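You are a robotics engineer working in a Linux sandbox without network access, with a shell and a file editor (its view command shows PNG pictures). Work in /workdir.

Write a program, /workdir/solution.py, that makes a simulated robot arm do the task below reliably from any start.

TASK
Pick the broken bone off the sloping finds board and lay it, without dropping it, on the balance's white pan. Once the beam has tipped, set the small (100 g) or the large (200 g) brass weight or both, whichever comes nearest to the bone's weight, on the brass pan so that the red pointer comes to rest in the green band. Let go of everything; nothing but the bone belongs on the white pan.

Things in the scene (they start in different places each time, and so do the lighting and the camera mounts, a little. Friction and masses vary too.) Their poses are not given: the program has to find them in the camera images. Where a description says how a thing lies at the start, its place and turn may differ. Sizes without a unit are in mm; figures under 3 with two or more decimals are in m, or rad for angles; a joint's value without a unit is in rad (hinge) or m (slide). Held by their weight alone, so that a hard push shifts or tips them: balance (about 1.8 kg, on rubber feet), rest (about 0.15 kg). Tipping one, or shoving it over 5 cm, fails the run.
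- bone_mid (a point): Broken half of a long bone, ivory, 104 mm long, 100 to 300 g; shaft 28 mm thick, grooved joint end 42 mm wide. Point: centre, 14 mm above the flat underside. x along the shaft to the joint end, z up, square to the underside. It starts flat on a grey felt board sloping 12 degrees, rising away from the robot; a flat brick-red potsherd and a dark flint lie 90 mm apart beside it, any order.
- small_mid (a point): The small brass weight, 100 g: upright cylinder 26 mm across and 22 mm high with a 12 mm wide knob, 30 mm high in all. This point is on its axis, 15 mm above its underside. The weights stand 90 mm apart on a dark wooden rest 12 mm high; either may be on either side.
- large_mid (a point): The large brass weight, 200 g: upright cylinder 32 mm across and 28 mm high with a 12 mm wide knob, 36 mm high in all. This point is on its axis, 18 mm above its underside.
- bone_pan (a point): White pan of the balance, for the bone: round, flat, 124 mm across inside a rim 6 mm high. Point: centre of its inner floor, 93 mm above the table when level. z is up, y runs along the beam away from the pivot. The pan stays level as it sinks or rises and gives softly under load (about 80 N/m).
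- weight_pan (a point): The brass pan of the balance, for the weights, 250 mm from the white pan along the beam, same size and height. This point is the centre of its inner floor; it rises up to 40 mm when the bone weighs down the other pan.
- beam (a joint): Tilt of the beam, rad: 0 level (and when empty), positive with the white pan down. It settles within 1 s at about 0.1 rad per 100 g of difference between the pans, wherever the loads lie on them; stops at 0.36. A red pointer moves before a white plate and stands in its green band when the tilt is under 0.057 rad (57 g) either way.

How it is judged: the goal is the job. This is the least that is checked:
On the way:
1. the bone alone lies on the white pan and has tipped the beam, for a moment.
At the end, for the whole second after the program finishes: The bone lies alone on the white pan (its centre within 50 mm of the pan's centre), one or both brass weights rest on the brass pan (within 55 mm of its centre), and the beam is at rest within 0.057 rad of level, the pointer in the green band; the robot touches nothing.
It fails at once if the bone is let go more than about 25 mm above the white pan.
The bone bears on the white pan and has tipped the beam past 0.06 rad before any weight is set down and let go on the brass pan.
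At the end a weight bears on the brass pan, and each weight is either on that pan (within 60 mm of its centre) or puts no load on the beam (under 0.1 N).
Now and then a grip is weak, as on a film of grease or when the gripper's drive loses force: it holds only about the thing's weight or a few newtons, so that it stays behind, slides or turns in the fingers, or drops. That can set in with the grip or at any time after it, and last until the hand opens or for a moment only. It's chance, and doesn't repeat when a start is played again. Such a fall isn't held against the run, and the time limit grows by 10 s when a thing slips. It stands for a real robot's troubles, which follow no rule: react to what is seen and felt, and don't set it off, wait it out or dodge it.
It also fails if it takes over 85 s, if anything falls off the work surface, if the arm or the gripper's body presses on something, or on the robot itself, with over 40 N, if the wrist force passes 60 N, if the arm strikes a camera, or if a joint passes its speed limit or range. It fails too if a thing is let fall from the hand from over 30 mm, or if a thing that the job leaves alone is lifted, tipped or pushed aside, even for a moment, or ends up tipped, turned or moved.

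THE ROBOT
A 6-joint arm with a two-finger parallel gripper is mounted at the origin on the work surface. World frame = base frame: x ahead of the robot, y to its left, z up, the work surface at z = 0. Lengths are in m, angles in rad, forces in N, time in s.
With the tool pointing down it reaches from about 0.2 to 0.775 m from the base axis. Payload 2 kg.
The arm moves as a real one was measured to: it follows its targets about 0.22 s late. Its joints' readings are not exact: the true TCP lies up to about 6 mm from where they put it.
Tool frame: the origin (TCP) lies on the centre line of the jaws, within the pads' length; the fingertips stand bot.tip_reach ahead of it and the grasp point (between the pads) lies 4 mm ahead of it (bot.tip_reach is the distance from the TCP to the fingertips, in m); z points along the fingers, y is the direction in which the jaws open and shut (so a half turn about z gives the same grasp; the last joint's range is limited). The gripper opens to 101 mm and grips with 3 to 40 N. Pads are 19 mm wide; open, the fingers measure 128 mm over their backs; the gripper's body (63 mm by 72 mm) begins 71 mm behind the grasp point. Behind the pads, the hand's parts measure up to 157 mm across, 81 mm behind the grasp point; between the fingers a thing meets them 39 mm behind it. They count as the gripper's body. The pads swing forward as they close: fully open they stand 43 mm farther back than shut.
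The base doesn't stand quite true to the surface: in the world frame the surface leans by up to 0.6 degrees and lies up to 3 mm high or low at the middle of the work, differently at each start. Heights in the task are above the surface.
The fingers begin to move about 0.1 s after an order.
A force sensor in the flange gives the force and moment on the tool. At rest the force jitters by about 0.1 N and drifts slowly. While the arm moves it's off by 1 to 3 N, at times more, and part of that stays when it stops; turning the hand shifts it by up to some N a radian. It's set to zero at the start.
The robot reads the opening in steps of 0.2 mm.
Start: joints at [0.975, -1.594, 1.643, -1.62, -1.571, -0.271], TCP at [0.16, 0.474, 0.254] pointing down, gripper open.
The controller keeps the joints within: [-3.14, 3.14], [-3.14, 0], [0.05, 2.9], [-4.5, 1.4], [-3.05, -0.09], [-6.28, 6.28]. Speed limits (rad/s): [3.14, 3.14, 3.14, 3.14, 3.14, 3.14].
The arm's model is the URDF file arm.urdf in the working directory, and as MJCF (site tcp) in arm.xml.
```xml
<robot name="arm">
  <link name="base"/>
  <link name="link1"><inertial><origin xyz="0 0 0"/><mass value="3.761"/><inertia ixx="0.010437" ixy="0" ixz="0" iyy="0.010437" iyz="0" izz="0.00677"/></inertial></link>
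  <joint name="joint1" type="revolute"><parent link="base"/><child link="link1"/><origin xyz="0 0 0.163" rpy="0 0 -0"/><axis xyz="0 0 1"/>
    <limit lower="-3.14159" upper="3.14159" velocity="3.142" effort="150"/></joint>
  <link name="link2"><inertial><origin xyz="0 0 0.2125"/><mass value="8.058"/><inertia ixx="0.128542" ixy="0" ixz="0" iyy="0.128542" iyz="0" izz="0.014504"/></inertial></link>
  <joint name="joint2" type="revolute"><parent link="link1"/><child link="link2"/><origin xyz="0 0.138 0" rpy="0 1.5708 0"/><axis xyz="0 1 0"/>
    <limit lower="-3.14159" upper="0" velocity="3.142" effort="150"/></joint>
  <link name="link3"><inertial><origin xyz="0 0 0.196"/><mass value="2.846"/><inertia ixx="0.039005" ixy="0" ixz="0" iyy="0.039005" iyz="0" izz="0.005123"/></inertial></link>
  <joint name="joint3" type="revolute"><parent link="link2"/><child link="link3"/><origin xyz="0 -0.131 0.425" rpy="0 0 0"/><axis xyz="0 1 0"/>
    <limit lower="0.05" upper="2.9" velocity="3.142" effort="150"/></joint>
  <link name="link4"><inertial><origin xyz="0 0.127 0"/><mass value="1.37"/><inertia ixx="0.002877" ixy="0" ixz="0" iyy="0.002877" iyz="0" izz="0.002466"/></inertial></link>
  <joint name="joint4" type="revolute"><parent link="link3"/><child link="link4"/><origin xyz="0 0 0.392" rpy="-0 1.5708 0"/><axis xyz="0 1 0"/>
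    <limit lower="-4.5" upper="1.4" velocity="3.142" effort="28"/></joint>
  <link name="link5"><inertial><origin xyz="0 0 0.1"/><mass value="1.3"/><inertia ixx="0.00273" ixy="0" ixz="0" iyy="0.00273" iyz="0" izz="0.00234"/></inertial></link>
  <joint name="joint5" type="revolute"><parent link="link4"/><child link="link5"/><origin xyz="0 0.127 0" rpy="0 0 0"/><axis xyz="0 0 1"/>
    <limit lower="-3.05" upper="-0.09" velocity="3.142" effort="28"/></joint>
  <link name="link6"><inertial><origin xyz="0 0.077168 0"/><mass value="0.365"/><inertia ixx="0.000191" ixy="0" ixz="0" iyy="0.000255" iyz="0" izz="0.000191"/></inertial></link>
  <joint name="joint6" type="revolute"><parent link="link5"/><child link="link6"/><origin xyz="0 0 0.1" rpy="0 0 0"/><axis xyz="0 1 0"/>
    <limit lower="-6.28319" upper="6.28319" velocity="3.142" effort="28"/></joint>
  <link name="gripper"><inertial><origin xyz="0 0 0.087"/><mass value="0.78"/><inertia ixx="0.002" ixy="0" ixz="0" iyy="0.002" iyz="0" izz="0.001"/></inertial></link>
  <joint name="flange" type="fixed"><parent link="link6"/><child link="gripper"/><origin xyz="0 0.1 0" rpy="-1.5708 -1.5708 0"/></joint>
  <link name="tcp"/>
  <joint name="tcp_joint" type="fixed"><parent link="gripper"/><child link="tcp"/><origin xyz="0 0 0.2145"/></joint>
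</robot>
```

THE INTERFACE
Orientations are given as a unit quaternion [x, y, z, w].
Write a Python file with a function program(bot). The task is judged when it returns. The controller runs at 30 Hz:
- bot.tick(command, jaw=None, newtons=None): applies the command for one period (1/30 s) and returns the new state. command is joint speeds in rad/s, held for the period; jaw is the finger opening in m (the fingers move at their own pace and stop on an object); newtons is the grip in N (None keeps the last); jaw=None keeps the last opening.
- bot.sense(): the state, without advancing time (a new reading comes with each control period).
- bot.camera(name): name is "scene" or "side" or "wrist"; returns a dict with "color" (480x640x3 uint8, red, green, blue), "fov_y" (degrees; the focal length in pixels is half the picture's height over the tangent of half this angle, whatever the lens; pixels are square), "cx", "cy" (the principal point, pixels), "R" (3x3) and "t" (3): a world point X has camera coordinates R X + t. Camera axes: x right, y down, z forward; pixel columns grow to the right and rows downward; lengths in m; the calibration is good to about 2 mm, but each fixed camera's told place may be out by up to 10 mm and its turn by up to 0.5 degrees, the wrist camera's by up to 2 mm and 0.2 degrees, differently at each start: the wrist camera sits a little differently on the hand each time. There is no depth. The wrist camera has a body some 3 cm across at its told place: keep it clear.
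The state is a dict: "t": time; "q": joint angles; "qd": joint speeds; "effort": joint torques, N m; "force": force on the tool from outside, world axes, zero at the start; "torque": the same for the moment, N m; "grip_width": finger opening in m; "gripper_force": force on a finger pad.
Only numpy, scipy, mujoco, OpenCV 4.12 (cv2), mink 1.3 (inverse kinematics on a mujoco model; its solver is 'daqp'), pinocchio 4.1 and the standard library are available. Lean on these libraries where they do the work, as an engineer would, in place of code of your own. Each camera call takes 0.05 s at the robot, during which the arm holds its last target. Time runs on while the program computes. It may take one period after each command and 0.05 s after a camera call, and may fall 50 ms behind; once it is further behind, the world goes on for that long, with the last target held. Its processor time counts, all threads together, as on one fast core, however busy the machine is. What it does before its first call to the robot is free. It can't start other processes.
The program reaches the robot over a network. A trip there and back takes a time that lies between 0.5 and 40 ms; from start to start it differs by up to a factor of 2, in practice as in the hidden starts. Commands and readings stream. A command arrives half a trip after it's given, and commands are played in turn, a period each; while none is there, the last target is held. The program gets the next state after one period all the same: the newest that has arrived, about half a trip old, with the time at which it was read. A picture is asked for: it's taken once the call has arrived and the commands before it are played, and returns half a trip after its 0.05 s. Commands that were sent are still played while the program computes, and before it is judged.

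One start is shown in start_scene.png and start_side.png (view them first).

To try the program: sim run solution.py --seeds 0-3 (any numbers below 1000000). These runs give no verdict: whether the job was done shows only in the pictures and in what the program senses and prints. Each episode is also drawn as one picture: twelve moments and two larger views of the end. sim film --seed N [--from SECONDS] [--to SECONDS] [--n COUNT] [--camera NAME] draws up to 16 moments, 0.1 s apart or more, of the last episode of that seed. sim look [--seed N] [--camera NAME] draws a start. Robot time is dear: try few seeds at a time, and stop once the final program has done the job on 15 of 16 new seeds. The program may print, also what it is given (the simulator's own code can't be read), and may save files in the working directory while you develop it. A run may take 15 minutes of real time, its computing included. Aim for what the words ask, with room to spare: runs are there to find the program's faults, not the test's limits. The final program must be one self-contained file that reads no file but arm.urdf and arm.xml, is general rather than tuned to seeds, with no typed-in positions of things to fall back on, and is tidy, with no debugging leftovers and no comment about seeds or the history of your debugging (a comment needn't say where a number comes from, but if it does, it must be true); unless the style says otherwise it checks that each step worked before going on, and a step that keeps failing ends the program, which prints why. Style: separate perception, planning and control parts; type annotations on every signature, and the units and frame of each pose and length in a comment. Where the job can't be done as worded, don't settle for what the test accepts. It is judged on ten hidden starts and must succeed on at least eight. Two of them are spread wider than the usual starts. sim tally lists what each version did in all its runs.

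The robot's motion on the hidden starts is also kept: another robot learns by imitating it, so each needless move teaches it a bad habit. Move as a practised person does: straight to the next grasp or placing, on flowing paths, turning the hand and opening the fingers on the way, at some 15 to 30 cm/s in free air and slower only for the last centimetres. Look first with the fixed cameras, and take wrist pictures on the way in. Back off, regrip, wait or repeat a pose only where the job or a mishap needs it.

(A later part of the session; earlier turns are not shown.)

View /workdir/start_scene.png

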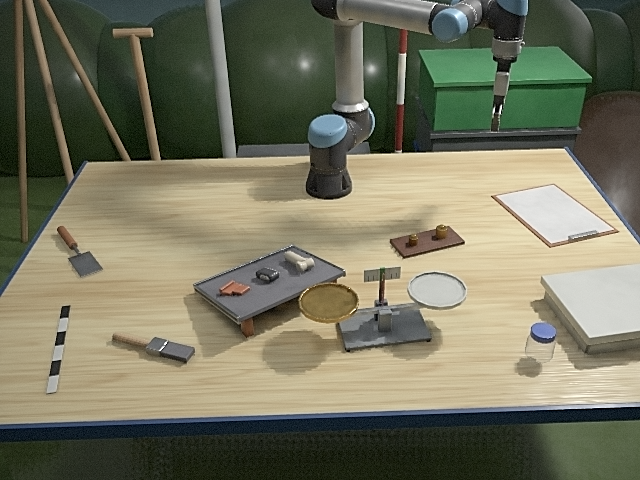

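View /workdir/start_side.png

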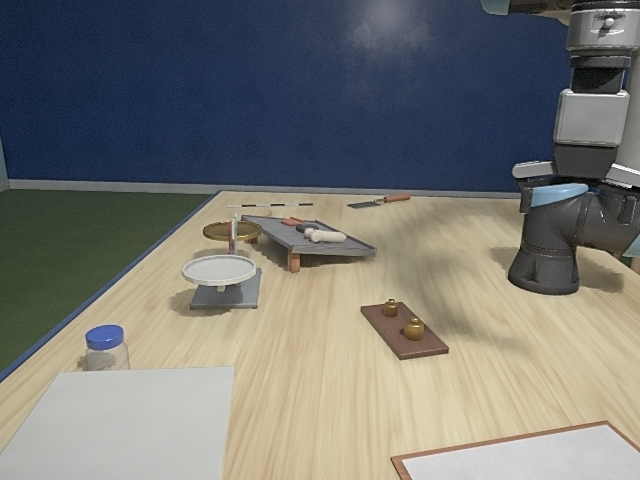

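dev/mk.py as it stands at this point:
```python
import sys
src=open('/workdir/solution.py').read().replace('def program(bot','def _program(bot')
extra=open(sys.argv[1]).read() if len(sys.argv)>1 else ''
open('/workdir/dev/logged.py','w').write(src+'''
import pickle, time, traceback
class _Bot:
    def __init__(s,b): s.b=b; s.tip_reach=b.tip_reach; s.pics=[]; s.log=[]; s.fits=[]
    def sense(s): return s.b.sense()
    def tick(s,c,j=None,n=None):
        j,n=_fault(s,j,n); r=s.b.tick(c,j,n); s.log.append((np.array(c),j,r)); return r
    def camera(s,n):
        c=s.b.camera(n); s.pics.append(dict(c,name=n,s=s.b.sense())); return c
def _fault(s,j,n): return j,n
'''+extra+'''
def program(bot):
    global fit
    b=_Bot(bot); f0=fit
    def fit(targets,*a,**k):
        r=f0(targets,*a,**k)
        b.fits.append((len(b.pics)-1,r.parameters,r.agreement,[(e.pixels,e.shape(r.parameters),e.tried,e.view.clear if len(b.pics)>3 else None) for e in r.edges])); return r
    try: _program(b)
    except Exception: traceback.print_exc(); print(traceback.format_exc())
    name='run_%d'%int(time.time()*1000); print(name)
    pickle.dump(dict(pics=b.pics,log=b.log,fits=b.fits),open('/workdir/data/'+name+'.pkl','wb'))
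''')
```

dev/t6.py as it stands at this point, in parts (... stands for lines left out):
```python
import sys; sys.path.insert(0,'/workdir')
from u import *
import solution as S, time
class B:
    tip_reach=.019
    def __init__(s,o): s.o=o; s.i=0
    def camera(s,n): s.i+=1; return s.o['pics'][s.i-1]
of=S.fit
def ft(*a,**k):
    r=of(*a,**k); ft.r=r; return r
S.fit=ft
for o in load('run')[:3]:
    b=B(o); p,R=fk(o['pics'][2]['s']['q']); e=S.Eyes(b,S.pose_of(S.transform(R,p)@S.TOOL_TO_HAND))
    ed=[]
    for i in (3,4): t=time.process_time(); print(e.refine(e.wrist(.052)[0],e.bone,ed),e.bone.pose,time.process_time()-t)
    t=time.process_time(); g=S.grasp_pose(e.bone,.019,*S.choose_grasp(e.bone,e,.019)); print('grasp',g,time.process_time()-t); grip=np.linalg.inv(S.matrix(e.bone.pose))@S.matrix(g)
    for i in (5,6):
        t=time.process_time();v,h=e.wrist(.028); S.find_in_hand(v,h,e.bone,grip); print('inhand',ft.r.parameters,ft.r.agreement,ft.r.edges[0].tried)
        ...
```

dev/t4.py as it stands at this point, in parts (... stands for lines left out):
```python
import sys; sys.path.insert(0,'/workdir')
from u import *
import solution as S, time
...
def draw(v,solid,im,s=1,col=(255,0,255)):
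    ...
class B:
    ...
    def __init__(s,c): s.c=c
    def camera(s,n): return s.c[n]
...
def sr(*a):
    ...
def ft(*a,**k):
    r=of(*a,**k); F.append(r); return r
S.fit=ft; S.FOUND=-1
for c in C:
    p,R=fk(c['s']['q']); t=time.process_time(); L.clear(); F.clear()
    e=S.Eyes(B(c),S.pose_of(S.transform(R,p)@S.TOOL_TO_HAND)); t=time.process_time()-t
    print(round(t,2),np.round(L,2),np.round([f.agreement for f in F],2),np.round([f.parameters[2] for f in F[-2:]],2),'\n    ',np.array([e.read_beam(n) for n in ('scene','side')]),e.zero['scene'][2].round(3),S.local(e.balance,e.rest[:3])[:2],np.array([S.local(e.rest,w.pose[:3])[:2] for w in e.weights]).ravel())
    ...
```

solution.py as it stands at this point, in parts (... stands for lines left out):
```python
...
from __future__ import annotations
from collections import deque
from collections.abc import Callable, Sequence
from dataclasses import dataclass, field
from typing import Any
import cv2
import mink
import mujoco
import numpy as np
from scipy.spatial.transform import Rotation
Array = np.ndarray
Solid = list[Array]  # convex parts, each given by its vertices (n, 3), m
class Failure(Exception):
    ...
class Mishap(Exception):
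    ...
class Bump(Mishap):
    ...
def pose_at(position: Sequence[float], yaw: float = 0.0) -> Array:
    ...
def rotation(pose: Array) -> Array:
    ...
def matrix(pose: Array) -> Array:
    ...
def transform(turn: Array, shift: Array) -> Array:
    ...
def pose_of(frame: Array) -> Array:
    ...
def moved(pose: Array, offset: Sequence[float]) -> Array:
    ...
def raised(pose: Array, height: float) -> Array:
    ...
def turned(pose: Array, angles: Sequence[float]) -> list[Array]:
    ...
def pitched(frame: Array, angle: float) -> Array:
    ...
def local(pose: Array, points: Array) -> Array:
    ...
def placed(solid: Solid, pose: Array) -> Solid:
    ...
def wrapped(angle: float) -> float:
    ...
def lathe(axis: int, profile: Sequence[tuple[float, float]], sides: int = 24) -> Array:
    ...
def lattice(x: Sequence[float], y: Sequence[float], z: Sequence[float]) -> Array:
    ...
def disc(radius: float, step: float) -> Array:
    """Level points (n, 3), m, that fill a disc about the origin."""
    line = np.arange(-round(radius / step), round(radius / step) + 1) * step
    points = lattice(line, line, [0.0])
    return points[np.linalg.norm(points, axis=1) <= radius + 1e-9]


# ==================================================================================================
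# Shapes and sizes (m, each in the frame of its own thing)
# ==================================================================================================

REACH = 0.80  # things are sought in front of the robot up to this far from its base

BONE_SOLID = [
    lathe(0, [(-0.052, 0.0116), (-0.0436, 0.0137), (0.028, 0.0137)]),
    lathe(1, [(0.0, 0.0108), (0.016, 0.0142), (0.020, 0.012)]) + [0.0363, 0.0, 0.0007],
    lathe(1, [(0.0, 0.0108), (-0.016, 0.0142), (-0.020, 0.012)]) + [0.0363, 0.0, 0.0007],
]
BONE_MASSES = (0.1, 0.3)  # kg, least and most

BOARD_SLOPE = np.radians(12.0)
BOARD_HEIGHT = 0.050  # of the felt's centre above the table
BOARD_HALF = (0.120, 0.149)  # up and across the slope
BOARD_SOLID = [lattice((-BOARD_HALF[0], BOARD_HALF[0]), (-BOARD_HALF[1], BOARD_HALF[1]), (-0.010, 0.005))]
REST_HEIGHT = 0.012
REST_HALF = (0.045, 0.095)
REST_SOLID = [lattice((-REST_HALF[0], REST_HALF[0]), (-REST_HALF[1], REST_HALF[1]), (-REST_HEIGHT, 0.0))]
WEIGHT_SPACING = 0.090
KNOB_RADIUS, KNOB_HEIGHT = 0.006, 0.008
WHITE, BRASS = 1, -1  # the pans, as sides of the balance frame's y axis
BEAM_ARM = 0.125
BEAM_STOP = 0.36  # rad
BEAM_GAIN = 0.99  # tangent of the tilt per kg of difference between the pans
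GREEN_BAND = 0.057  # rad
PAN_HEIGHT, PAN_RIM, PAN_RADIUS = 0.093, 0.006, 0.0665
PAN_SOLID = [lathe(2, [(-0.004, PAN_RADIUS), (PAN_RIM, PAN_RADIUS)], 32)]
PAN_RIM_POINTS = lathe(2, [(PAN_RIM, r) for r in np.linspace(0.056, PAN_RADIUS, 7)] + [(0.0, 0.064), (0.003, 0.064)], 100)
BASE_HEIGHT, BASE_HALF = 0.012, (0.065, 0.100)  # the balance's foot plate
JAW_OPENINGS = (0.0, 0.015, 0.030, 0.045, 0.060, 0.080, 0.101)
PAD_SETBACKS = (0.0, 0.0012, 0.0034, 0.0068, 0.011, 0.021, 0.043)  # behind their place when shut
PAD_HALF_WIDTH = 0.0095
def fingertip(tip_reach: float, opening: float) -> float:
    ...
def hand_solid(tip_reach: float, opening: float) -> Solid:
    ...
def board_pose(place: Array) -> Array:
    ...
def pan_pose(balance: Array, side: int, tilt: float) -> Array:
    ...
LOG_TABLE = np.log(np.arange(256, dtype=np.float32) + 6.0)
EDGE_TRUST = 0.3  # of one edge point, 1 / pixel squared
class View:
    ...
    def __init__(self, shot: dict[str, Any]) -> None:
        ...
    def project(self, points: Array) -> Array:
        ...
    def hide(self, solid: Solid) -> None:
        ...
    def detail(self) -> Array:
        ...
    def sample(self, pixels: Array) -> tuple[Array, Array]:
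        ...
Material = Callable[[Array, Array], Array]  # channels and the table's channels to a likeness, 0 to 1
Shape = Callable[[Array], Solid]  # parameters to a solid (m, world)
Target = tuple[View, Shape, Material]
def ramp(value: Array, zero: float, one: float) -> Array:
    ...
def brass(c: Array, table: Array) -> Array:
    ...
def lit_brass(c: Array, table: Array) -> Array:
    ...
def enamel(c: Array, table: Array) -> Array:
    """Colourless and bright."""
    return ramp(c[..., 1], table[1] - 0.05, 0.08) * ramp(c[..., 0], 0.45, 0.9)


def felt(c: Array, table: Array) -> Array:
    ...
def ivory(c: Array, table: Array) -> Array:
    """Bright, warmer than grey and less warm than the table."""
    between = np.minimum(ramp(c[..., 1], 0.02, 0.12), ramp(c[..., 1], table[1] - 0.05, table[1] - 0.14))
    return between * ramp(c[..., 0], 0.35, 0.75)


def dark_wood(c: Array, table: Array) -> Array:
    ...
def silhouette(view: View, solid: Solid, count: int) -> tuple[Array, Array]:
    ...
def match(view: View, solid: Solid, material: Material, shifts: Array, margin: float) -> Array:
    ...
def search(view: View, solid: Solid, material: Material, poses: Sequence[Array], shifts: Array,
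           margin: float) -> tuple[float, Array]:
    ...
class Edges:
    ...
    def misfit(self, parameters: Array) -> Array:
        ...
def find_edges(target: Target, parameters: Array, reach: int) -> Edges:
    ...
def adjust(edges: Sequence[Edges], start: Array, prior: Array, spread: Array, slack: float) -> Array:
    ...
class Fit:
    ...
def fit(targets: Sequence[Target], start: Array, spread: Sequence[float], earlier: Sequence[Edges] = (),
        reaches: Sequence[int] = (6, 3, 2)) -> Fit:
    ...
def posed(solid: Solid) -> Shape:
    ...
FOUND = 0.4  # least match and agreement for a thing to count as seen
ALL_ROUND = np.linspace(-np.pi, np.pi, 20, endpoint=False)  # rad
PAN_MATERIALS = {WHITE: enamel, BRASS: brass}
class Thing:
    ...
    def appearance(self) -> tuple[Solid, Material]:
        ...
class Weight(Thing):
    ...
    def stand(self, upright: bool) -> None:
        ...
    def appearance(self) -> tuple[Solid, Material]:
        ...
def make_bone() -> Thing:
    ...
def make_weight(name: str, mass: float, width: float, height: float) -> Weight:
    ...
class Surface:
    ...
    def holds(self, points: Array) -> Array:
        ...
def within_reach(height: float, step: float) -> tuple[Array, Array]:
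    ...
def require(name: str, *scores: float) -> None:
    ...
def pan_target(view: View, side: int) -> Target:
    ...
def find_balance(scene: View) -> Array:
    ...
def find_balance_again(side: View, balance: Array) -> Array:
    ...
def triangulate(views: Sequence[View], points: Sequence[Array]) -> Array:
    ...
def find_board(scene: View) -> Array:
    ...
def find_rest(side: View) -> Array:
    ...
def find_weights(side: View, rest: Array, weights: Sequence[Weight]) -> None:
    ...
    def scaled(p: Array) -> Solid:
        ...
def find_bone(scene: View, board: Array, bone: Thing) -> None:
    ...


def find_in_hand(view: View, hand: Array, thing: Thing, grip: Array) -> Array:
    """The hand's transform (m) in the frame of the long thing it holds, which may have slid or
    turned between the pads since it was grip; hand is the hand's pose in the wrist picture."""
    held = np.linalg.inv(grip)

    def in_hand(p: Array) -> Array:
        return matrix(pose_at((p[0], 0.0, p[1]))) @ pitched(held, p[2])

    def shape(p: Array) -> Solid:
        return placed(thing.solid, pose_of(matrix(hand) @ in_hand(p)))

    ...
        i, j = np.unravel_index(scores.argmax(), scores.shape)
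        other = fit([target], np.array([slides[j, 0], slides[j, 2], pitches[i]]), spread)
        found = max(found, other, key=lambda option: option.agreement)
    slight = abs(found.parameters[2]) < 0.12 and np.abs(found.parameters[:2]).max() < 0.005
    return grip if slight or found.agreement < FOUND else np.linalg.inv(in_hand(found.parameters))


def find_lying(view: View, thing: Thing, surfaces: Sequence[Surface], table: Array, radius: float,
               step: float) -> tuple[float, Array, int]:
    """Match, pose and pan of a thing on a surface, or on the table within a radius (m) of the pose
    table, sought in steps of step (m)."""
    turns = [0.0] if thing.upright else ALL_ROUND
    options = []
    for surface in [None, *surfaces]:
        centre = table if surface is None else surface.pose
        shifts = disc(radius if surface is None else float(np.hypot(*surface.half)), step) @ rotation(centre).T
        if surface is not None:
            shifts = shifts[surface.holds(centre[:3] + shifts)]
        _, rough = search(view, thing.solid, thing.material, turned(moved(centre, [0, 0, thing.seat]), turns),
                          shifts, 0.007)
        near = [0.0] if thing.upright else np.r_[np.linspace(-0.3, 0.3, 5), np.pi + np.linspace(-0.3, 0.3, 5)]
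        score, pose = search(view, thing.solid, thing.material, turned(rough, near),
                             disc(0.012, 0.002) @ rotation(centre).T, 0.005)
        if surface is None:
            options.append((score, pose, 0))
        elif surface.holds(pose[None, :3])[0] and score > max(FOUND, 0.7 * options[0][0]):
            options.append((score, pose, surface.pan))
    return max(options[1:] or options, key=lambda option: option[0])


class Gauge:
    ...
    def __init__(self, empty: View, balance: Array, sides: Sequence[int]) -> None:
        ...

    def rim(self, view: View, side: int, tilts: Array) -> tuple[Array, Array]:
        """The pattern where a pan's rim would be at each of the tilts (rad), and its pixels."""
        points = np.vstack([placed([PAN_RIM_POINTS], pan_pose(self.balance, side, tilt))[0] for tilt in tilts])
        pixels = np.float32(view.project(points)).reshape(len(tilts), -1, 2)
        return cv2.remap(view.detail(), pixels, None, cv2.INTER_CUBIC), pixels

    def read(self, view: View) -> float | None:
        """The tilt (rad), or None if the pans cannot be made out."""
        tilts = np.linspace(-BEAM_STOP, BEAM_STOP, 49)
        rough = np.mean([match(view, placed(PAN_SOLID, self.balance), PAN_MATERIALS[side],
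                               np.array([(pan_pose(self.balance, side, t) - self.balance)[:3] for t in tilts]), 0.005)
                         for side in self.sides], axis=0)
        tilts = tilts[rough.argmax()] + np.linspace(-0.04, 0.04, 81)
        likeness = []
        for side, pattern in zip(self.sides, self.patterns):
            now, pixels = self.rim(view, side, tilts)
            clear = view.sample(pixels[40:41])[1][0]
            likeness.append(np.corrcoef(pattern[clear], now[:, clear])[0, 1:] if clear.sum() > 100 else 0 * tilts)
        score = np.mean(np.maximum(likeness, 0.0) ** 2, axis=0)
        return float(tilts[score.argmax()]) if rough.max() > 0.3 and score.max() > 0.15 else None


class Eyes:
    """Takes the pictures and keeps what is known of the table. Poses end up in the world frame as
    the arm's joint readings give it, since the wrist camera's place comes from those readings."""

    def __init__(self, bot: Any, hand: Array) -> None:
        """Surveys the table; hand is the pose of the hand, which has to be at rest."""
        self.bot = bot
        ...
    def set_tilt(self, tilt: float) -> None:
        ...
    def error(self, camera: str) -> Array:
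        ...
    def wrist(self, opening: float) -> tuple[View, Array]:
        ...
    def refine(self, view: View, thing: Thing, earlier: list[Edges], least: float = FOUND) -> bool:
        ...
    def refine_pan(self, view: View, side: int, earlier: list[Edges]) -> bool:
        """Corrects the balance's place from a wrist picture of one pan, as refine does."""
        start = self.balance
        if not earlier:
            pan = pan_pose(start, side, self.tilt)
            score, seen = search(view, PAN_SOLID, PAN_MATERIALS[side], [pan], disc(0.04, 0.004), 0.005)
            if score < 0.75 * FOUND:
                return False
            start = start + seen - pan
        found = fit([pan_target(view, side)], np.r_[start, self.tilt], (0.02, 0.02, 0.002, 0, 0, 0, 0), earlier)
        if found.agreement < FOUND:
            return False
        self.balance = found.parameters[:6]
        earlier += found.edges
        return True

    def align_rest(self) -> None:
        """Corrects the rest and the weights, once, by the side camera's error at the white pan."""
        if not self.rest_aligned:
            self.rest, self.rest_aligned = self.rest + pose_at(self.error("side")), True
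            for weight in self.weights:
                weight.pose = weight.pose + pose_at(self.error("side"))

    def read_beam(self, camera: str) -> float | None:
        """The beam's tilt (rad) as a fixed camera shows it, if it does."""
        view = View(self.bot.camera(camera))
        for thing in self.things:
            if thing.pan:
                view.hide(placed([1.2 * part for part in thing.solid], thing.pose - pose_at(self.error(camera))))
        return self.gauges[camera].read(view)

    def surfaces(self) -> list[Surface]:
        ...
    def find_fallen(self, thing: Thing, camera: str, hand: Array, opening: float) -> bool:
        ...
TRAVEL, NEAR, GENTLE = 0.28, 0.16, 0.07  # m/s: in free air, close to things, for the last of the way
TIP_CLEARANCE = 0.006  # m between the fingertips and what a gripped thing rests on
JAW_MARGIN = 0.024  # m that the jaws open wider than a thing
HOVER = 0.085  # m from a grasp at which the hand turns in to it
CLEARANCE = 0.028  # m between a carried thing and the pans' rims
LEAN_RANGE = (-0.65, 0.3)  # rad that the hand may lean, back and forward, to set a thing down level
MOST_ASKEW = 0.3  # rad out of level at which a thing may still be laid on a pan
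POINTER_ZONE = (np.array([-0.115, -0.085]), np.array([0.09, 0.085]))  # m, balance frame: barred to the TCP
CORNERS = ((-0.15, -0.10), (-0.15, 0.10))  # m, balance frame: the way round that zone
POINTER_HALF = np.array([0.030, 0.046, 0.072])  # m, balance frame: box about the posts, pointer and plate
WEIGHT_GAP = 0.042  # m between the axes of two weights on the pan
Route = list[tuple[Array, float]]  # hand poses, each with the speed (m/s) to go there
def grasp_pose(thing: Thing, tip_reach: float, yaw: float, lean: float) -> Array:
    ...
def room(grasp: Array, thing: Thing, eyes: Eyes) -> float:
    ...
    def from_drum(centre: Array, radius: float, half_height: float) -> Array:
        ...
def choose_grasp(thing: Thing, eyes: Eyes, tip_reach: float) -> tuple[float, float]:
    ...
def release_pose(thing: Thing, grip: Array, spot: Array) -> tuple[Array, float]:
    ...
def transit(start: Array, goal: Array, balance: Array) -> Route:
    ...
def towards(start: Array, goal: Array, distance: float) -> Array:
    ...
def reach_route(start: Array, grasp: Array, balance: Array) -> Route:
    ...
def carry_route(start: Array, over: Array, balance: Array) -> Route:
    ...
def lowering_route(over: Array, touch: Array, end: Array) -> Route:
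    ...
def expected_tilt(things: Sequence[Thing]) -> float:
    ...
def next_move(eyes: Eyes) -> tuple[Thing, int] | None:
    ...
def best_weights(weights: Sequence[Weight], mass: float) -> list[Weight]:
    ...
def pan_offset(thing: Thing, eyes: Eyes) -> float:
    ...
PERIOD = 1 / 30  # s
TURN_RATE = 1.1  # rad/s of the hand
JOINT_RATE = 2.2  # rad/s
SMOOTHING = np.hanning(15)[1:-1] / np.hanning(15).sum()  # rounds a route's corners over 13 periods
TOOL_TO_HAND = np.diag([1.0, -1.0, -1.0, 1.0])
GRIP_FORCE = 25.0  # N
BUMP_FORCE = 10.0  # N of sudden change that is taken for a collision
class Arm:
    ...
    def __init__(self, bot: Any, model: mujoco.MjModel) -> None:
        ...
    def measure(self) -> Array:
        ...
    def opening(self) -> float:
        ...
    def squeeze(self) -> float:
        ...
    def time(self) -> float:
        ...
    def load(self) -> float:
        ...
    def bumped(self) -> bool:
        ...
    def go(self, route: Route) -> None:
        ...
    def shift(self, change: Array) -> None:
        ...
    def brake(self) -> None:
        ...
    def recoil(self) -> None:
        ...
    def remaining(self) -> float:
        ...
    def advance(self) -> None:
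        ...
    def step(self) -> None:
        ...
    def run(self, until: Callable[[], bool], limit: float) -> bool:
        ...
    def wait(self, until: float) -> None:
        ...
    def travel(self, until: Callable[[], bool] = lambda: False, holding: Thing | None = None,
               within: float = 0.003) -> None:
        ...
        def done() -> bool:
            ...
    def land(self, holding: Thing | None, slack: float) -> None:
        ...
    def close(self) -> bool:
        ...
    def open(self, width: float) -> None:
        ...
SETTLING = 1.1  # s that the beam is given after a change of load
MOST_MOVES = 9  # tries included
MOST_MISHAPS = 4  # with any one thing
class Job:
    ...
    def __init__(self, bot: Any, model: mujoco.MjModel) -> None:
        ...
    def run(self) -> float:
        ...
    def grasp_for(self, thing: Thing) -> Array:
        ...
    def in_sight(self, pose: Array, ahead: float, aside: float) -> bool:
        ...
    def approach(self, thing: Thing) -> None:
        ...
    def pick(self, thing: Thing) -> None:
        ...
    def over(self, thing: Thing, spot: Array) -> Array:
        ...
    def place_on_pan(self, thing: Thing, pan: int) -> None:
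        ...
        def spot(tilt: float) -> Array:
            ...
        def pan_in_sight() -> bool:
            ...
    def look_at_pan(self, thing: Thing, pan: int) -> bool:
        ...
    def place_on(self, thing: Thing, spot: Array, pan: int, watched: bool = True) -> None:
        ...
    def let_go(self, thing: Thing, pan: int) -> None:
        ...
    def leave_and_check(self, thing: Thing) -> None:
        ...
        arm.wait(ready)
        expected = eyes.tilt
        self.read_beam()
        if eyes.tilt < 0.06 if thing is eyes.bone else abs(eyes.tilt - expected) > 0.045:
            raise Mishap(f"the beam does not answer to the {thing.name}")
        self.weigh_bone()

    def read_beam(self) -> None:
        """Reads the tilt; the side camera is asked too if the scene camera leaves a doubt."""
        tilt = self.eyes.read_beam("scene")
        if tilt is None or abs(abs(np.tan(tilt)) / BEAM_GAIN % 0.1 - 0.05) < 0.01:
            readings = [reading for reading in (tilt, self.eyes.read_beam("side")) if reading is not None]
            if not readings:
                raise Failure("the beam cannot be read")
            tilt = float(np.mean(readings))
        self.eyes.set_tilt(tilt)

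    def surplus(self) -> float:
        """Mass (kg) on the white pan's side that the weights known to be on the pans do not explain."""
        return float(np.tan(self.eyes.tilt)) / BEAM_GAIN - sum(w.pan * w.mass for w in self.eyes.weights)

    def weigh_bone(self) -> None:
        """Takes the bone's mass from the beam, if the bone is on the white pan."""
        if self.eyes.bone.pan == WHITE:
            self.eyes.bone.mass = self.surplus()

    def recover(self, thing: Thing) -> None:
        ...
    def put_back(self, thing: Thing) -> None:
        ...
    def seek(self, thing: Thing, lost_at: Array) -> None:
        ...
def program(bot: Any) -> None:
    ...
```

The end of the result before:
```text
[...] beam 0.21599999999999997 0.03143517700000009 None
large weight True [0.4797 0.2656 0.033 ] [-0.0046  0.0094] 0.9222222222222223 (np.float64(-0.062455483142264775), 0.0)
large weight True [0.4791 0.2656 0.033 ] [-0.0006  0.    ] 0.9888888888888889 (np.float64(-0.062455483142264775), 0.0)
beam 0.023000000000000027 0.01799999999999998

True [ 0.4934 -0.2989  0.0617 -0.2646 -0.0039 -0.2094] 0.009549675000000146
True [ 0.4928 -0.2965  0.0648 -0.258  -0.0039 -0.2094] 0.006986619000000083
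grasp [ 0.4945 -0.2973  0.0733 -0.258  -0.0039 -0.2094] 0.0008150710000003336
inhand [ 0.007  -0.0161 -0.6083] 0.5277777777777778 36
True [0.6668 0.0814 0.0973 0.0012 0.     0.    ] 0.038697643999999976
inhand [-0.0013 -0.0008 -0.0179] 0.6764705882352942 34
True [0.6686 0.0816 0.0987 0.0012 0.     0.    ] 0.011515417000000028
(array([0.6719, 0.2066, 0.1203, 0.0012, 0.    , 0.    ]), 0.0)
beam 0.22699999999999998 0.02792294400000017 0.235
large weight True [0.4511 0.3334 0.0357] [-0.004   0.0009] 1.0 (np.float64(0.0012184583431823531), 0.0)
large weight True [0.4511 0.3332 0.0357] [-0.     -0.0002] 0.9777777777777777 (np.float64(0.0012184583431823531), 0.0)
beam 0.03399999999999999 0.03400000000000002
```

```bash
cd /workdir; python - <<'E'
s=open('dev/t6.py').read()
s=s.replace("for o in load","""ims=[]
def dr(c,r,crop=None):
    im=cv2.resize(c['color'],None,fx=2,fy=2,interpolation=cv2.INTER_CUBIC); e=r.edges[0]; v=e.view; so=e.shape(r.parameters)
    cs,_=cv2.findContours(cv2.resize(1-v.clear,None,fx=2,fy=2),cv2.RETR_LIST,cv2.CHAIN_APPROX_SIMPLE); cv2.drawContours(im,cs,-1,(255,255,0),1)
    bl,_=S.silhouette(v,so,150)
    for q in v.project(bl@np.vstack(so)): cv2.circle(im,tuple((q*2+.5).round().astype(int)),1,(255,0,255),-1)
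    for q in e.pixels: cv2.circle(im,tuple((q*2+.5).round().astype(int)),2,(0,255,0),-1)
    ims.append(im[40:800,440:1000])
for o in load""",1)
s=s.replace("ft.r.edges[0].tried)","ft.r.edges[0].tried); dr(o['pics'][i],ft.r)").replace("time.process_time()-t)\n    print(S.rel","time.process_time()-t)\n        if i==6: dr(o['pics'][i],ft.r)\n    print(S.rel")
s+="sheet(ims[:8],4,'z.png')\n"
open('dev/t6.py','w').write(s)
E
python dev/t6.py >/dev/null
```

View /workdir/pics/z.png

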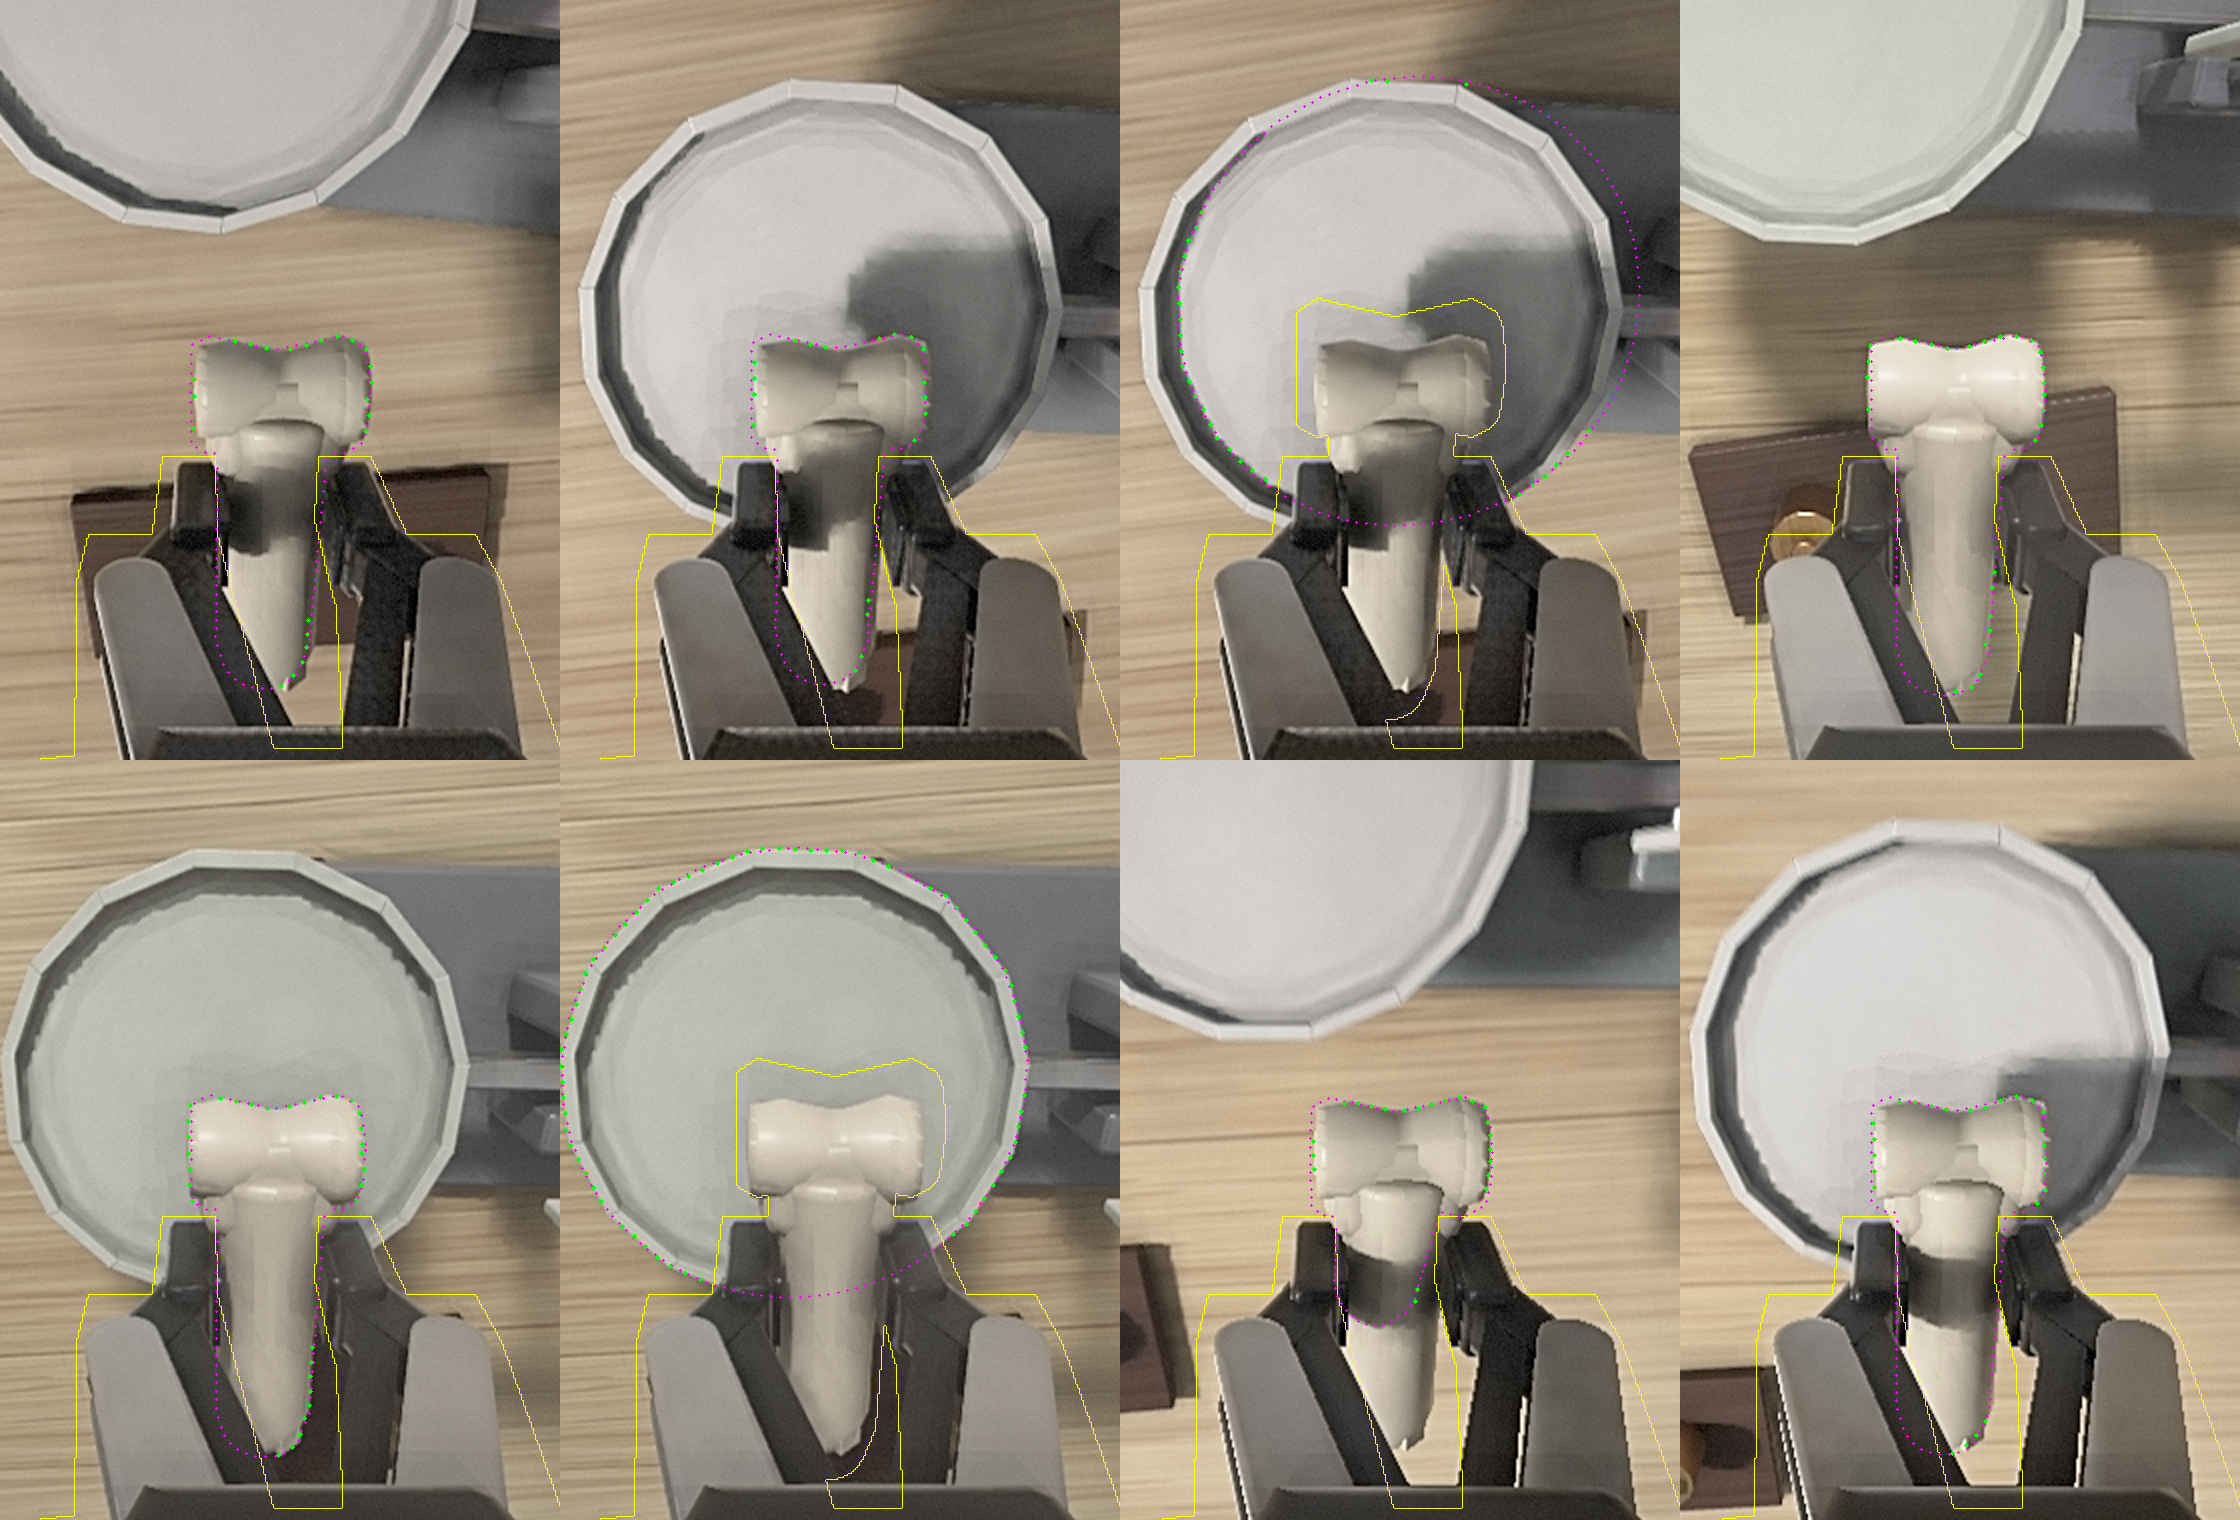

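```bash
cd /workdir; python - <<'E'
s=open('solution.py').read()
def rep(a,b):
    global s
    assert s.count(a)==1,(s.count(a),a); s=s.replace(a,b)
def between(a,b,new):
    global s
    i=s.index(a); j=s.index(b,i) if b else len(s); s=s[:i]+new+s[j:]
rep('''"""Colourless and bright."""
    return ramp(c[..., 1], table[1] - 0.05, 0.08) * ramp(c[..., 0], 0.45, 0.9)''','''"""Colourless and, unless in shadow, bright."""
    return ramp(c[..., 1], table[1] - 0.05, 0.08) * (0.55 + 0.45 * ramp(c[..., 0], 0.5, 1.0))''')
rep('''"""Bright, warmer than grey and less warm than the table."""''','''"""Warmer than grey, less warm than the table and, unless in shadow, bright."""''')
rep("between * ramp(c[..., 0], 0.35, 0.75)","between * ramp(c[..., 0], 0.05, 0.65)")
between("    lathe(0, [(-0.052,","]\nBONE_M",'''    lathe(0, [(-0.0523, 0.0117), (-0.0439, 0.0138), (0.028, 0.0138)]),
    lathe(1, [(0.0, 0.0109), (0.0161, 0.0143), (0.0201, 0.012)]) + [0.0367, 0.0, 0.0007],
    lathe(1, [(0.0, 0.0109), (-0.0161, 0.0143), (-0.0201, 0.012)]) + [0.0367, 0.0, 0.0007],
''')
between("    def in_hand(p","def find_lying",'''    def in_hand(p: Array) -> Array:  # p: slide (m, hand frame) and pitch (rad)
        return matrix(pose_at(p)) @ pitched(held, p[3])

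    def shape(p: Array) -> Solid:
        return placed(thing.solid, pose_of(matrix(hand) @ in_hand(p)))

    target, spread = (view, shape, thing.material), (0.002, 0.001, 0.002, 0.05)
    if fit([target], np.zeros(4), spread, reaches=(5, 3, 2)).agreement > 0.5:
        return grip
    slides = lattice(np.arange(-0.016, 0.0161, 0.002), [0.0], np.arange(-0.008, 0.001, 0.002))
    pitches = np.arange(-1.6, 1.61, 0.1)
    scores = np.array([match(view, shape(np.r_[0.0, 0.0, 0.0, pitch]), thing.material,
                             slides @ rotation(hand).T, 0.003) for pitch in pitches])
    i, j = np.unravel_index(scores.argmax(), scores.shape)
    found = fit([target], np.r_[slides[j], pitches[i]], spread, reaches=(5, 3, 2))
    return np.linalg.inv(in_hand(found.parameters * [1, 0, 1, 1])) if found.agreement > 0.6 else grip


''')
rep("if found.agreement < FOUND:\n            return False\n        self.balance","if found.agreement < 0.5:\n            return False\n        self.balance")
open('solution.py','w').write(s)
E
python dev/t6.py | grep -v weight;  python dev/t4.py 2>&1| grep -v '^  ' | cut -c1-120
```

```text
True [ 0.5053 -0.3073  0.0662  0.2693  0.035  -0.2065] 0.010504296999999996
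True [ 0.504  -0.3056  0.0686  0.2721  0.035  -0.2065] 0.007119341999999973
grasp [ 0.5057 -0.3049  0.077   0.2721  0.035  -0.2065] 0.0008683419999999664
inhand [-0.0011 -0.0006 -0.0005 -0.0391] 0.6470588235294118 34
True [ 0.5814  0.2098  0.0936 -0.1486  0.      0.    ] 0.018970431000000065
inhand [-0.0007 -0.0007  0.0001 -0.0142] 0.5151515151515151 33
True [ 0.5833  0.2075  0.1009 -0.1486  0.      0.    ] 0.018990831000000208
(array([ 0.6053,  0.3306,  0.1226, -0.1486, -0.    ,  0.    ]), 0.0)
beam 0.125 0.0391744930000002 0.12699999999999997
beam 0.027000000000000024 0.029000000000000012

True [ 0.5239 -0.2898  0.0627  0.029   0.0164 -0.2088] 0.00994986600000014
True [ 0.5231 -0.2872  0.066   0.03    0.0164 -0.2088] 0.0067974109999999754
grasp [ 0.5248 -0.2873  0.0745  0.03    0.0164 -0.2088] 0.0007946309999999901
inhand [-0.0013  0.0007 -0.0006 -0.0065] 0.8823529411764706 34
True [ 0.6694  0.116   0.0937 -0.0635  0.      0.    ] 0.017459948999999808
inhand [-0.0015  0.0006 -0.0006  0.0059] 0.9411764705882353 34
True [ 0.671   0.1158  0.0959 -0.0635  0.      0.    ] 0.017106288999999997
(array([ 0.6824,  0.2403,  0.1176, -0.0635, -0.    ,  0.    ]), 0.0)
beam 0.21599999999999997 0.02819123400000012 0.30299999999999994
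beam 0.023000000000000013 0.017

True [ 0.493  -0.2985  0.0621 -0.2639 -0.0039 -0.2094] 0.009690705999999771
True [ 0.4924 -0.2964  0.0648 -0.2586 -0.0039 -0.2094] 0.00675433099999978
grasp [ 0.4941 -0.2973  0.0732 -0.2586 -0.0039 -0.2094] 0.0007990010000002989
inhand [-0.0017 -0.0006 -0.0004 -0.0154] 0.7575757575757576 33
True [0.6668 0.0814 0.0973 0.0015 0.     0.    ] 0.020302138999999997
inhand [-0.0013 -0.0005 -0.0009 -0.0262] 0.6470588235294118 34
True [0.6686 0.0815 0.0986 0.0015 0.     0.    ] 0.017030452000000196
(array([ 0.6719,  0.2066,  0.1203,  0.0015, -0.    ,  0.    ]), 0.0)
beam 0.22699999999999998 0.027191961999999847 0.23299999999999996
beam 0.03499999999999998 0.034000000000000016

Traceback (most recent call last):
AttributeError: 'Eyes' object has no attribute 'zero'
```

```bash
cd /workdir; python - <<'E'
s=open('solution.py').read()
def rep(a,b):
    global s
    assert s.count(a)==1,(s.count(a),a); s=s.replace(a,b)
def between(a,b,new):
    global s
    i=s.index(a); j=s.index(b,i) if b else len(s); s=s[:i]+new+s[j:]
between("    def read(self, view","class Eyes",'''    def read(self, view: View, near: float | None) -> float | None:
        """The tilt (rad), sought close to near (rad) if given; None if the pans cannot be made out."""
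        if near is None:
            tilts = np.linspace(-BEAM_STOP, BEAM_STOP, 49)
            scores = sum(match(view, placed(PAN_SOLID, self.balance), PAN_MATERIALS[side],
                               np.array([(pan_pose(self.balance, side, t) - self.balance)[:3] for t in tilts]), 0.005)
                         for side in self.sides)
            near = float(tilts[scores.argmax()])
        tilts = near + np.linspace(-0.03, 0.03, 61)
        likeness = []
        for side, pattern in zip(self.sides, self.patterns):
            now, pixels = self.rim(view, side, tilts)
            clear = view.sample(pixels[30:31])[1][0]
            likeness.append(np.corrcoef(pattern[clear], now[:, clear])[0, 1:] if clear.sum() > 100 else 0 * tilts)
        score = np.mean(np.maximum(likeness, 0.0) ** 2, axis=0)
        return float(tilts[score.argmax()]) if score.max() > 0.15 else None


''')
rep('''    def read_beam(self, camera: str) -> float | None:
        """The beam's tilt (rad) as a fixed camera shows it, if it does."""''','''    def read_beam(self, camera: str, near: float | None = None) -> float | None:
        """The beam's tilt (rad) as a fixed camera shows it, as in Gauge.read."""''')
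rep(".read(view)",".read(view, near)")
between("    def read_beam(self) -> None","    def surplus",'''    def read_beam(self) -> None:
        """Reads the tilt; the side camera is asked too if the choice of weights is a close one."""
        for _ in range(3):
            if (tilt := self.eyes.read_beam("scene")) is not None:
                break
            self.arm.wait(self.arm.time + 0.5)
        else:
            raise Failure("the beam cannot be read")
        if abs(abs(np.tan(tilt)) / BEAM_GAIN % 0.1 - 0.05) < 0.008:
            second = self.eyes.read_beam("side", tilt)
            tilt = tilt if second is None or abs(second - tilt) > 0.012 else (tilt + second) / 2
        self.eyes.set_tilt(tilt)

''')
open('solution.py','w').write(s)
E
sed -i "s/,e.zero\['scene'\]\[2\].round(3)//" dev/t4.py;  python dev/t4.py 2>&1| cut -c1-120 | head -40
python dev/mk.py dev/trace.py; sim run dev/logged.py --seeds 3-8
```

```text
0.24 [0.95 0.94 0.72 0.9  0.7  0.85 0.92] [0.89 0.6  0.97 0.74 0.86 0.91 0.82] [0.91 0.75] 
     [ 0.    -0.015] [-0.1976  0.0889] [ 0.0071  0.0506  0.0013 -0.0407]
0.23 [0.97 0.9  0.78 0.97 0.84 0.87 0.73] [0.87 0.87 0.97 0.78 0.81 0.79 0.78] [0.99 0.81] 
     [-0. -0.] [-0.2275  0.0647] [ 0.0032  0.0488 -0.0022 -0.0393]
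0.21 [0.99 0.87 0.82 0.92 0.8  0.89 0.77] [0.63 0.88 0.83 0.92 0.84 0.91 0.9 ] [0.77 0.97] 
     [-0. -0.] [-0.1765  0.0296] [ 0.001  -0.0468 -0.0076  0.0475]
0.22 [0.91 0.93 0.82 0.9  0.87 0.81 0.83] [0.8  0.97 0.83 0.78 0.72 0.98 0.86] [0.81 0.98] 
     [ 0. -0.] [-0.2192  0.2942] [ 0.0062 -0.0396 -0.0069  0.0478]
0.22 [0.88 0.88 0.76 0.86 0.83 0.83 0.87] [0.94 0.69 0.99 0.8  0.9  0.88 0.88] [0.96 0.79] 
     [ 0. -0.] [-0.3412  0.2208] [ 0.006   0.048   0.0062 -0.041 ]
0.22 [0.98 0.91 0.78 0.88 0.77 0.86 0.8 ] [0.91 0.96 0.79 0.78 0.93 0.98 0.97] [0.92 0.79] 
     [-0. -0.] [-0.1124  0.3967] [-0.0024  0.0478 -0.001  -0.0423]
0.22 [0.96 0.92 0.73 0.93 0.77 0.88 0.71] [0.79 0.78 0.97 0.87 0.73 0.95 0.9 ] [0.77 0.98] 
     [-0. -0.] [-0.2048  0.1313] [ 0.0003 -0.046  -0.0061  0.0452]
0.22 [0.93 0.81 0.78 0.89 0.9  0.86 0.66] [0.8  0.92 0.84 0.92 0.65 0.8  0.88] [0.96 0.79] 
     [-0. -0.] [-0.2469  0.0861] [ 0.0002  0.0465 -0.0002 -0.0428]
0.2 [0.97 0.92 0.85 0.9  0.91 0.92 0.78] [0.81 0.96 0.99 0.97 0.75 0.85 0.78] [0.98 0.8 ] 
     [ 0. -0.] [-0.1623  0.1646] [ 0.002   0.0461 -0.0051 -0.047 ]
0.22 [0.95 0.94 0.8  0.92 0.9  0.76 0.74] [0.77 0.92 0.98 0.54 0.74 0.94 0.85] [0.9  0.79] 
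     [-0.  0.] [-0.2271  0.2837] [ 0.0059  0.0507  0.006  -0.037 ]
0.22 [0.9  0.86 0.81 0.92 0.74 0.88 0.78] [0.84 0.94 0.96 0.98 0.68 0.92 0.94] [0.94 0.8 ] 
     [-0. -0.] [-0.2168  0.2372] [-0.0062  0.0468 -0.0039 -0.0445]
0.23 [0.95 0.97 0.84 0.89 0.76 0.8  0.78] [0.76 0.99 0.99 0.82 0.89 1.   0.95] [0.8  0.99] 
     [-0. -0.] [-0.2282  0.2565] [-0.0025 -0.0409  0.0032  0.0467]
0.22 [0.92 0.95 0.67 0.86 0.86 0.82 0.75] [0.79 0.59 0.66 0.94 0.83 0.92 0.89] [0.97 0.83] 
     [-0. -0.] [-0.3005  0.2949] [-0.0021  0.0466  0.0056 -0.0454]
0.22 [0.89 0.95 0.7  0.98 0.84 0.86 0.79] [0.74 0.71 0.97 0.9  0.85 0.91 0.88] [1.01 0.84] 
     [-0. -0.] [-0.1996  0.2366] [-0.0072  0.0461 -0.0089 -0.0435]
0.22 [0.83 0.96 0.77 0.94 0.86 0.76 0.93] [0.81 0.62 0.88 0.73 0.96 0.71 0.65] [0.99 0.84] 
     [ 0. -0.] [-0.143   0.2811] [ 0.0056  0.0482 -0.0025 -0.0366]
0.21 [0.9  0.97 0.75 0.91 0.68 0.81 0.65] [0.88 0.86 0.97 0.89 0.82 0.78 0.72] [0.85 0.97] 
     [-0. -0.] [-0.2057  0.1006] [-0.0062 -0.0438 -0.0083  0.0475]
0.21 [0.86 0.97 0.68 0.86 0.79 0.87 0.7 ] [0.91 0.69 0.99 0.93 0.78 0.74 0.76] [1.   0.84] 
     [ 0. -0.] [-0.1419  0.1887] [ 0.0033  0.0469 -0.002  -0.0449]
0.21 [0.99 0.91 0.75 0.95 0.86 0.91 0.73] [0.8  0.78 0.97 0.94 0.71 0.92 0.87] [0.81 1.  ] 
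     [-0. -0.] [-0.2495  0.2312] [ 0.0055 -0.0468 -0.0024  0.0446]
seed 3: ran (18.71 s, 0.22 s of it while the program computed)
  peaks (forces smoothed over 0.04 s; joint_speed as a share of its limit): {'wrist_N': 6.59, 'joint_speed': 0.3}
  printed:
     refine bone True [-4.9 -5.3 -2.3 -3.3] [ 0.5479 -0.4425  0.0606]
     refine bone True [-0.8  2.3  3.3  4.3] [ 0.5471 -0.4402  0.0639]
     pan 1 True [0.2 9.3 1.9]
     beam scene 0.225 expected 0.2404
     refine large weight True [ 5.5 -4.6  0.   0. ] [0.4928 0.1617 0.0319]
     refine large weight True [-0.2 -0.9  0.   0. ] [0.4926 0.1608 0.0319]
     pan -1 True [-1.2 -2.   1.4]
     beam scene 0.03 expected 0.0309
    Done: the bone weighs about 230 g; with the large weight the tilt is +0.030 rad
    run_1799215913154
seed 4: ran (28.15 s, 0.27 s of it while the program computed)
  peaks (forces smoothed over 0.04 s; joint_speed as a share of its limit): {'wrist_N': 4.65, 'joint_speed': 0.29}
  printed:
     refine bone True [ 30.    5.8   3.1 -23.1] [ 0.5854 -0.2863  0.0659]
     refine bone True [-0.7 -0.  -1.1 -0.1] [ 0.5847 -0.2864  0.0648]
     pan 1 True [4.9 2.  1.8]
     beam scene 0.281 expected 0.269
     refine large weight True [-2.3 10.5  0.   0. ] [0.5379 0.4271 0.0318]
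     refine large weight True [-0.2  0.1  0.   0. ] [0.5378 0.4272 0.0318]
     pan -1 True [-0.4 -3.1  1.5]
     beam scene 0.089 expected 0.0904
     refine small weight True [-1.4 10.2  0.   0. ] [0.5348 0.3368 0.0288]
     refine small weight True [-0.2  0.1  0.   0. ] [0.5345 0.3369 0.0288]
     pan -1 True [0.2 0.4 1.4]
     beam scene -0.01 expected -0.0098
    Done: the bone weighs about 290 g; with the large weight and the small weight the tilt is -0.010 rad
    run_1799215923872
seed 5: ran (18.37 s, 0.28 s of it while the program computed)
  peaks (forces smoothed over 0.04 s; joint_speed as a share of its limit): {'wrist_N': 7.94, 'joint_speed': 0.27}
  printed:
     refine bone True [ 13.7   5.9  -2.2 -11.4] [ 0.5255 -0.2064  0.0607]
     refine bone True [-0.3  0.2  0.2  0.2] [ 0.5252 -0.2062  0.0609]
     pan 1 True [3.7 8.8 3.1]
     beam scene 0.198 expected 0.1978
     refine large weight True [-0.5  2.8  0.   0. ] [0.3231 0.3911 0.0331]
     pan -1 True [-4.4 -1.8 -1. ]
     beam scene 0.0 expected 0.0026
    Done: the bone weighs about 200 g; with the large weight the tilt is +0.000 rad
    run_1799215912354
seed 6: ran (41.44 s, 0.23 s of it while the program computed)
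  peaks (forces smoothed over 0.04 s; joint_speed as a share of its limit): {'wrist_N': 8.4, 'joint_speed': 0.26}
  printed:
     refine bone True [ 8.5  0.1  2.6 -5.3] [ 0.5528 -0.1869  0.0638]
     refine bone True [-1.3  2.7  4.1  2.9] [ 0.5515 -0.1842  0.0679]
     pan 1 False [0. 0. 0.]
     pan 1 False [0. 0. 0.]
    8.2 s: the pan for the bone cannot be made out
     refine bone True [-2.1 -1.1 -3.4 -0.5] [ 0.549  -0.1853  0.0662]
     refine bone True [-0.  -0.  -0.4  0.6] [ 0.549  -0.1853  0.0658]
     pan 1 False [0. 0. 0.]
     pan 1 False [0. 0. 0.]
    18.7 s: the pan for the bone cannot be made out
     refine bone True [-0.6 -1.2 -1.1  2.7] [ 0.548  -0.1865  0.0665]
     refine bone True [ 0.1 -0.1 -0.5 -0.6] [ 0.5481 -0.1866  0.066 ]
    26.2 s: the bone slipped
     refine bone True [-5.7  1.3 -0.6  6.1] [ 0.5424 -0.1853  0.0654]
     refine bone True [ 0.2  0.1 -0.  -1.1] [ 0.5426 -0.1853  0.0654]
     pan 1 False [0. 0. 0.]
     pan 1 True [ 2.4 11.9  1. ]
     beam scene 0.18 expected 0.2666
     refine large weight True [ 1.3 -5.6  0.   0. ] [0.3167 0.2869 0.031 ]
     pan -1 True [-2.7 -6.2  1.7]
     beam scene -0.017 expected -0.016
    Done: the bone weighs about 183 g; with the large weight the tilt is -0.017 rad
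    run_1799215941849
seed 7: ran (44.72 s, 0.62 s of it while the program computed)
  peaks (forces smoothed over 0.04 s; joint_speed as a share of its limit): {'wrist_N': 7.63, 'joint_speed': 0.35}
  printed:
     refine bone False [0. 0. 0. 0.] [ 0.4063 -0.3771  0.0629]
     refine bone False [0. 0. 0. 0.] [ 0.4063 -0.3771  0.0629]
     refine bone False [0. 0. 0. 0.] [ 0.4063 -0.3771  0.0629]
    4.8 s: the bone is not where it was
     refine bone False [0. 0. 0. 0.] [ 0.4063 -0.3771  0.0629]
     beam scene -0.0 expected 0.0
     fallen bone wrist True [ 0.428 -0.379  0.067 -0.394 -0.108 -0.179] 0 False
     refine bone True [ 0.8 -2.8 -5.2 -8.6] [ 0.4285 -0.3822  0.0618]
     refine bone True [-0.2  0.2  0.7 -1.4] [ 0.4283 -0.3819  0.0625]
     pan 1 False [0. 0. 0.]
     pan 1 False [0. 0. 0.]
    12.0 s: the pan for the bone cannot be made out
     refine bone True [-1.8  0.7 -1.4  5.4] [ 0.4262 -0.381   0.0628]
     refine bone True [-0.  -0.1 -0.6 -2.1] [ 0.4262 -0.3811  0.0621]
     pan 1 False [0. 0. 0.]
     pan 1 False [0. 0. 0.]
    23.4 s: the pan for the bone cannot be made out
     refine bone True [-1.5  0.2 -2.   3.2] [ 0.4243 -0.3806  0.0619]
     refine bone True [ 0.1  0.   0.3 -0.6] [ 0.4244 -0.3806  0.0622]
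     pan 1 False [0. 0. 0.]
     pan 1 True [-0.5  3.3  0.8]
     beam scene 0.102 expected 0.1618
     refine small weight True [ 3.1 -6.9  0.   0. ] [0.371  0.2412 0.0278]
     pan -1 True [-3.5 -3.7  2.9]
     beam scene 0.002 expected 0.0034
    Done: the bone weighs about 102 g; with the small weight the tilt is +0.002 rad
    run_1799215952649
seed 8: ran (17.13 s, 0.2 s of it while the program computed)
  peaks (forces smoothed over 0.04 s; joint_speed as a share of its limit): {'wrist_N': 7.11, 'joint_speed': 0.3}
  printed:
     refine bone True [-13.7  -6.8  -2.1 -16.7] [ 0.491  -0.2868  0.0608]
     refine bone True [-1.3  4.6  6.8  2. ] [ 0.4898 -0.2823  0.0676]
     pan 1 True [3.6 9.8 3.4]
     beam scene 0.124 expected 0.1322
     refine small weight True [2.9 2.6 0.  0. ] [0.3883 0.2339 0.0304]
     pan -1 True [-4.3 -3.7  0.2]
     beam scene 0.025 expected 0.0256
    Done: the bone weighs about 125 g; with the small weight the tilt is +0.025 rad
    run_1799215932690
seed 3 drawn, picture: /workdir/pics/film_29_3.png
seed 4 drawn, picture: /workdir/pics/film_29_4.png
seed 5 drawn, picture: /workdir/pics/film_29_5.png
seed 6 drawn, picture: /workdir/pics/film_29_6.png
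seed 7 drawn, picture: /workdir/pics/film_29_7.png
seed 8 drawn, picture: /workdir/pics/film_29_8.png
6 run
```

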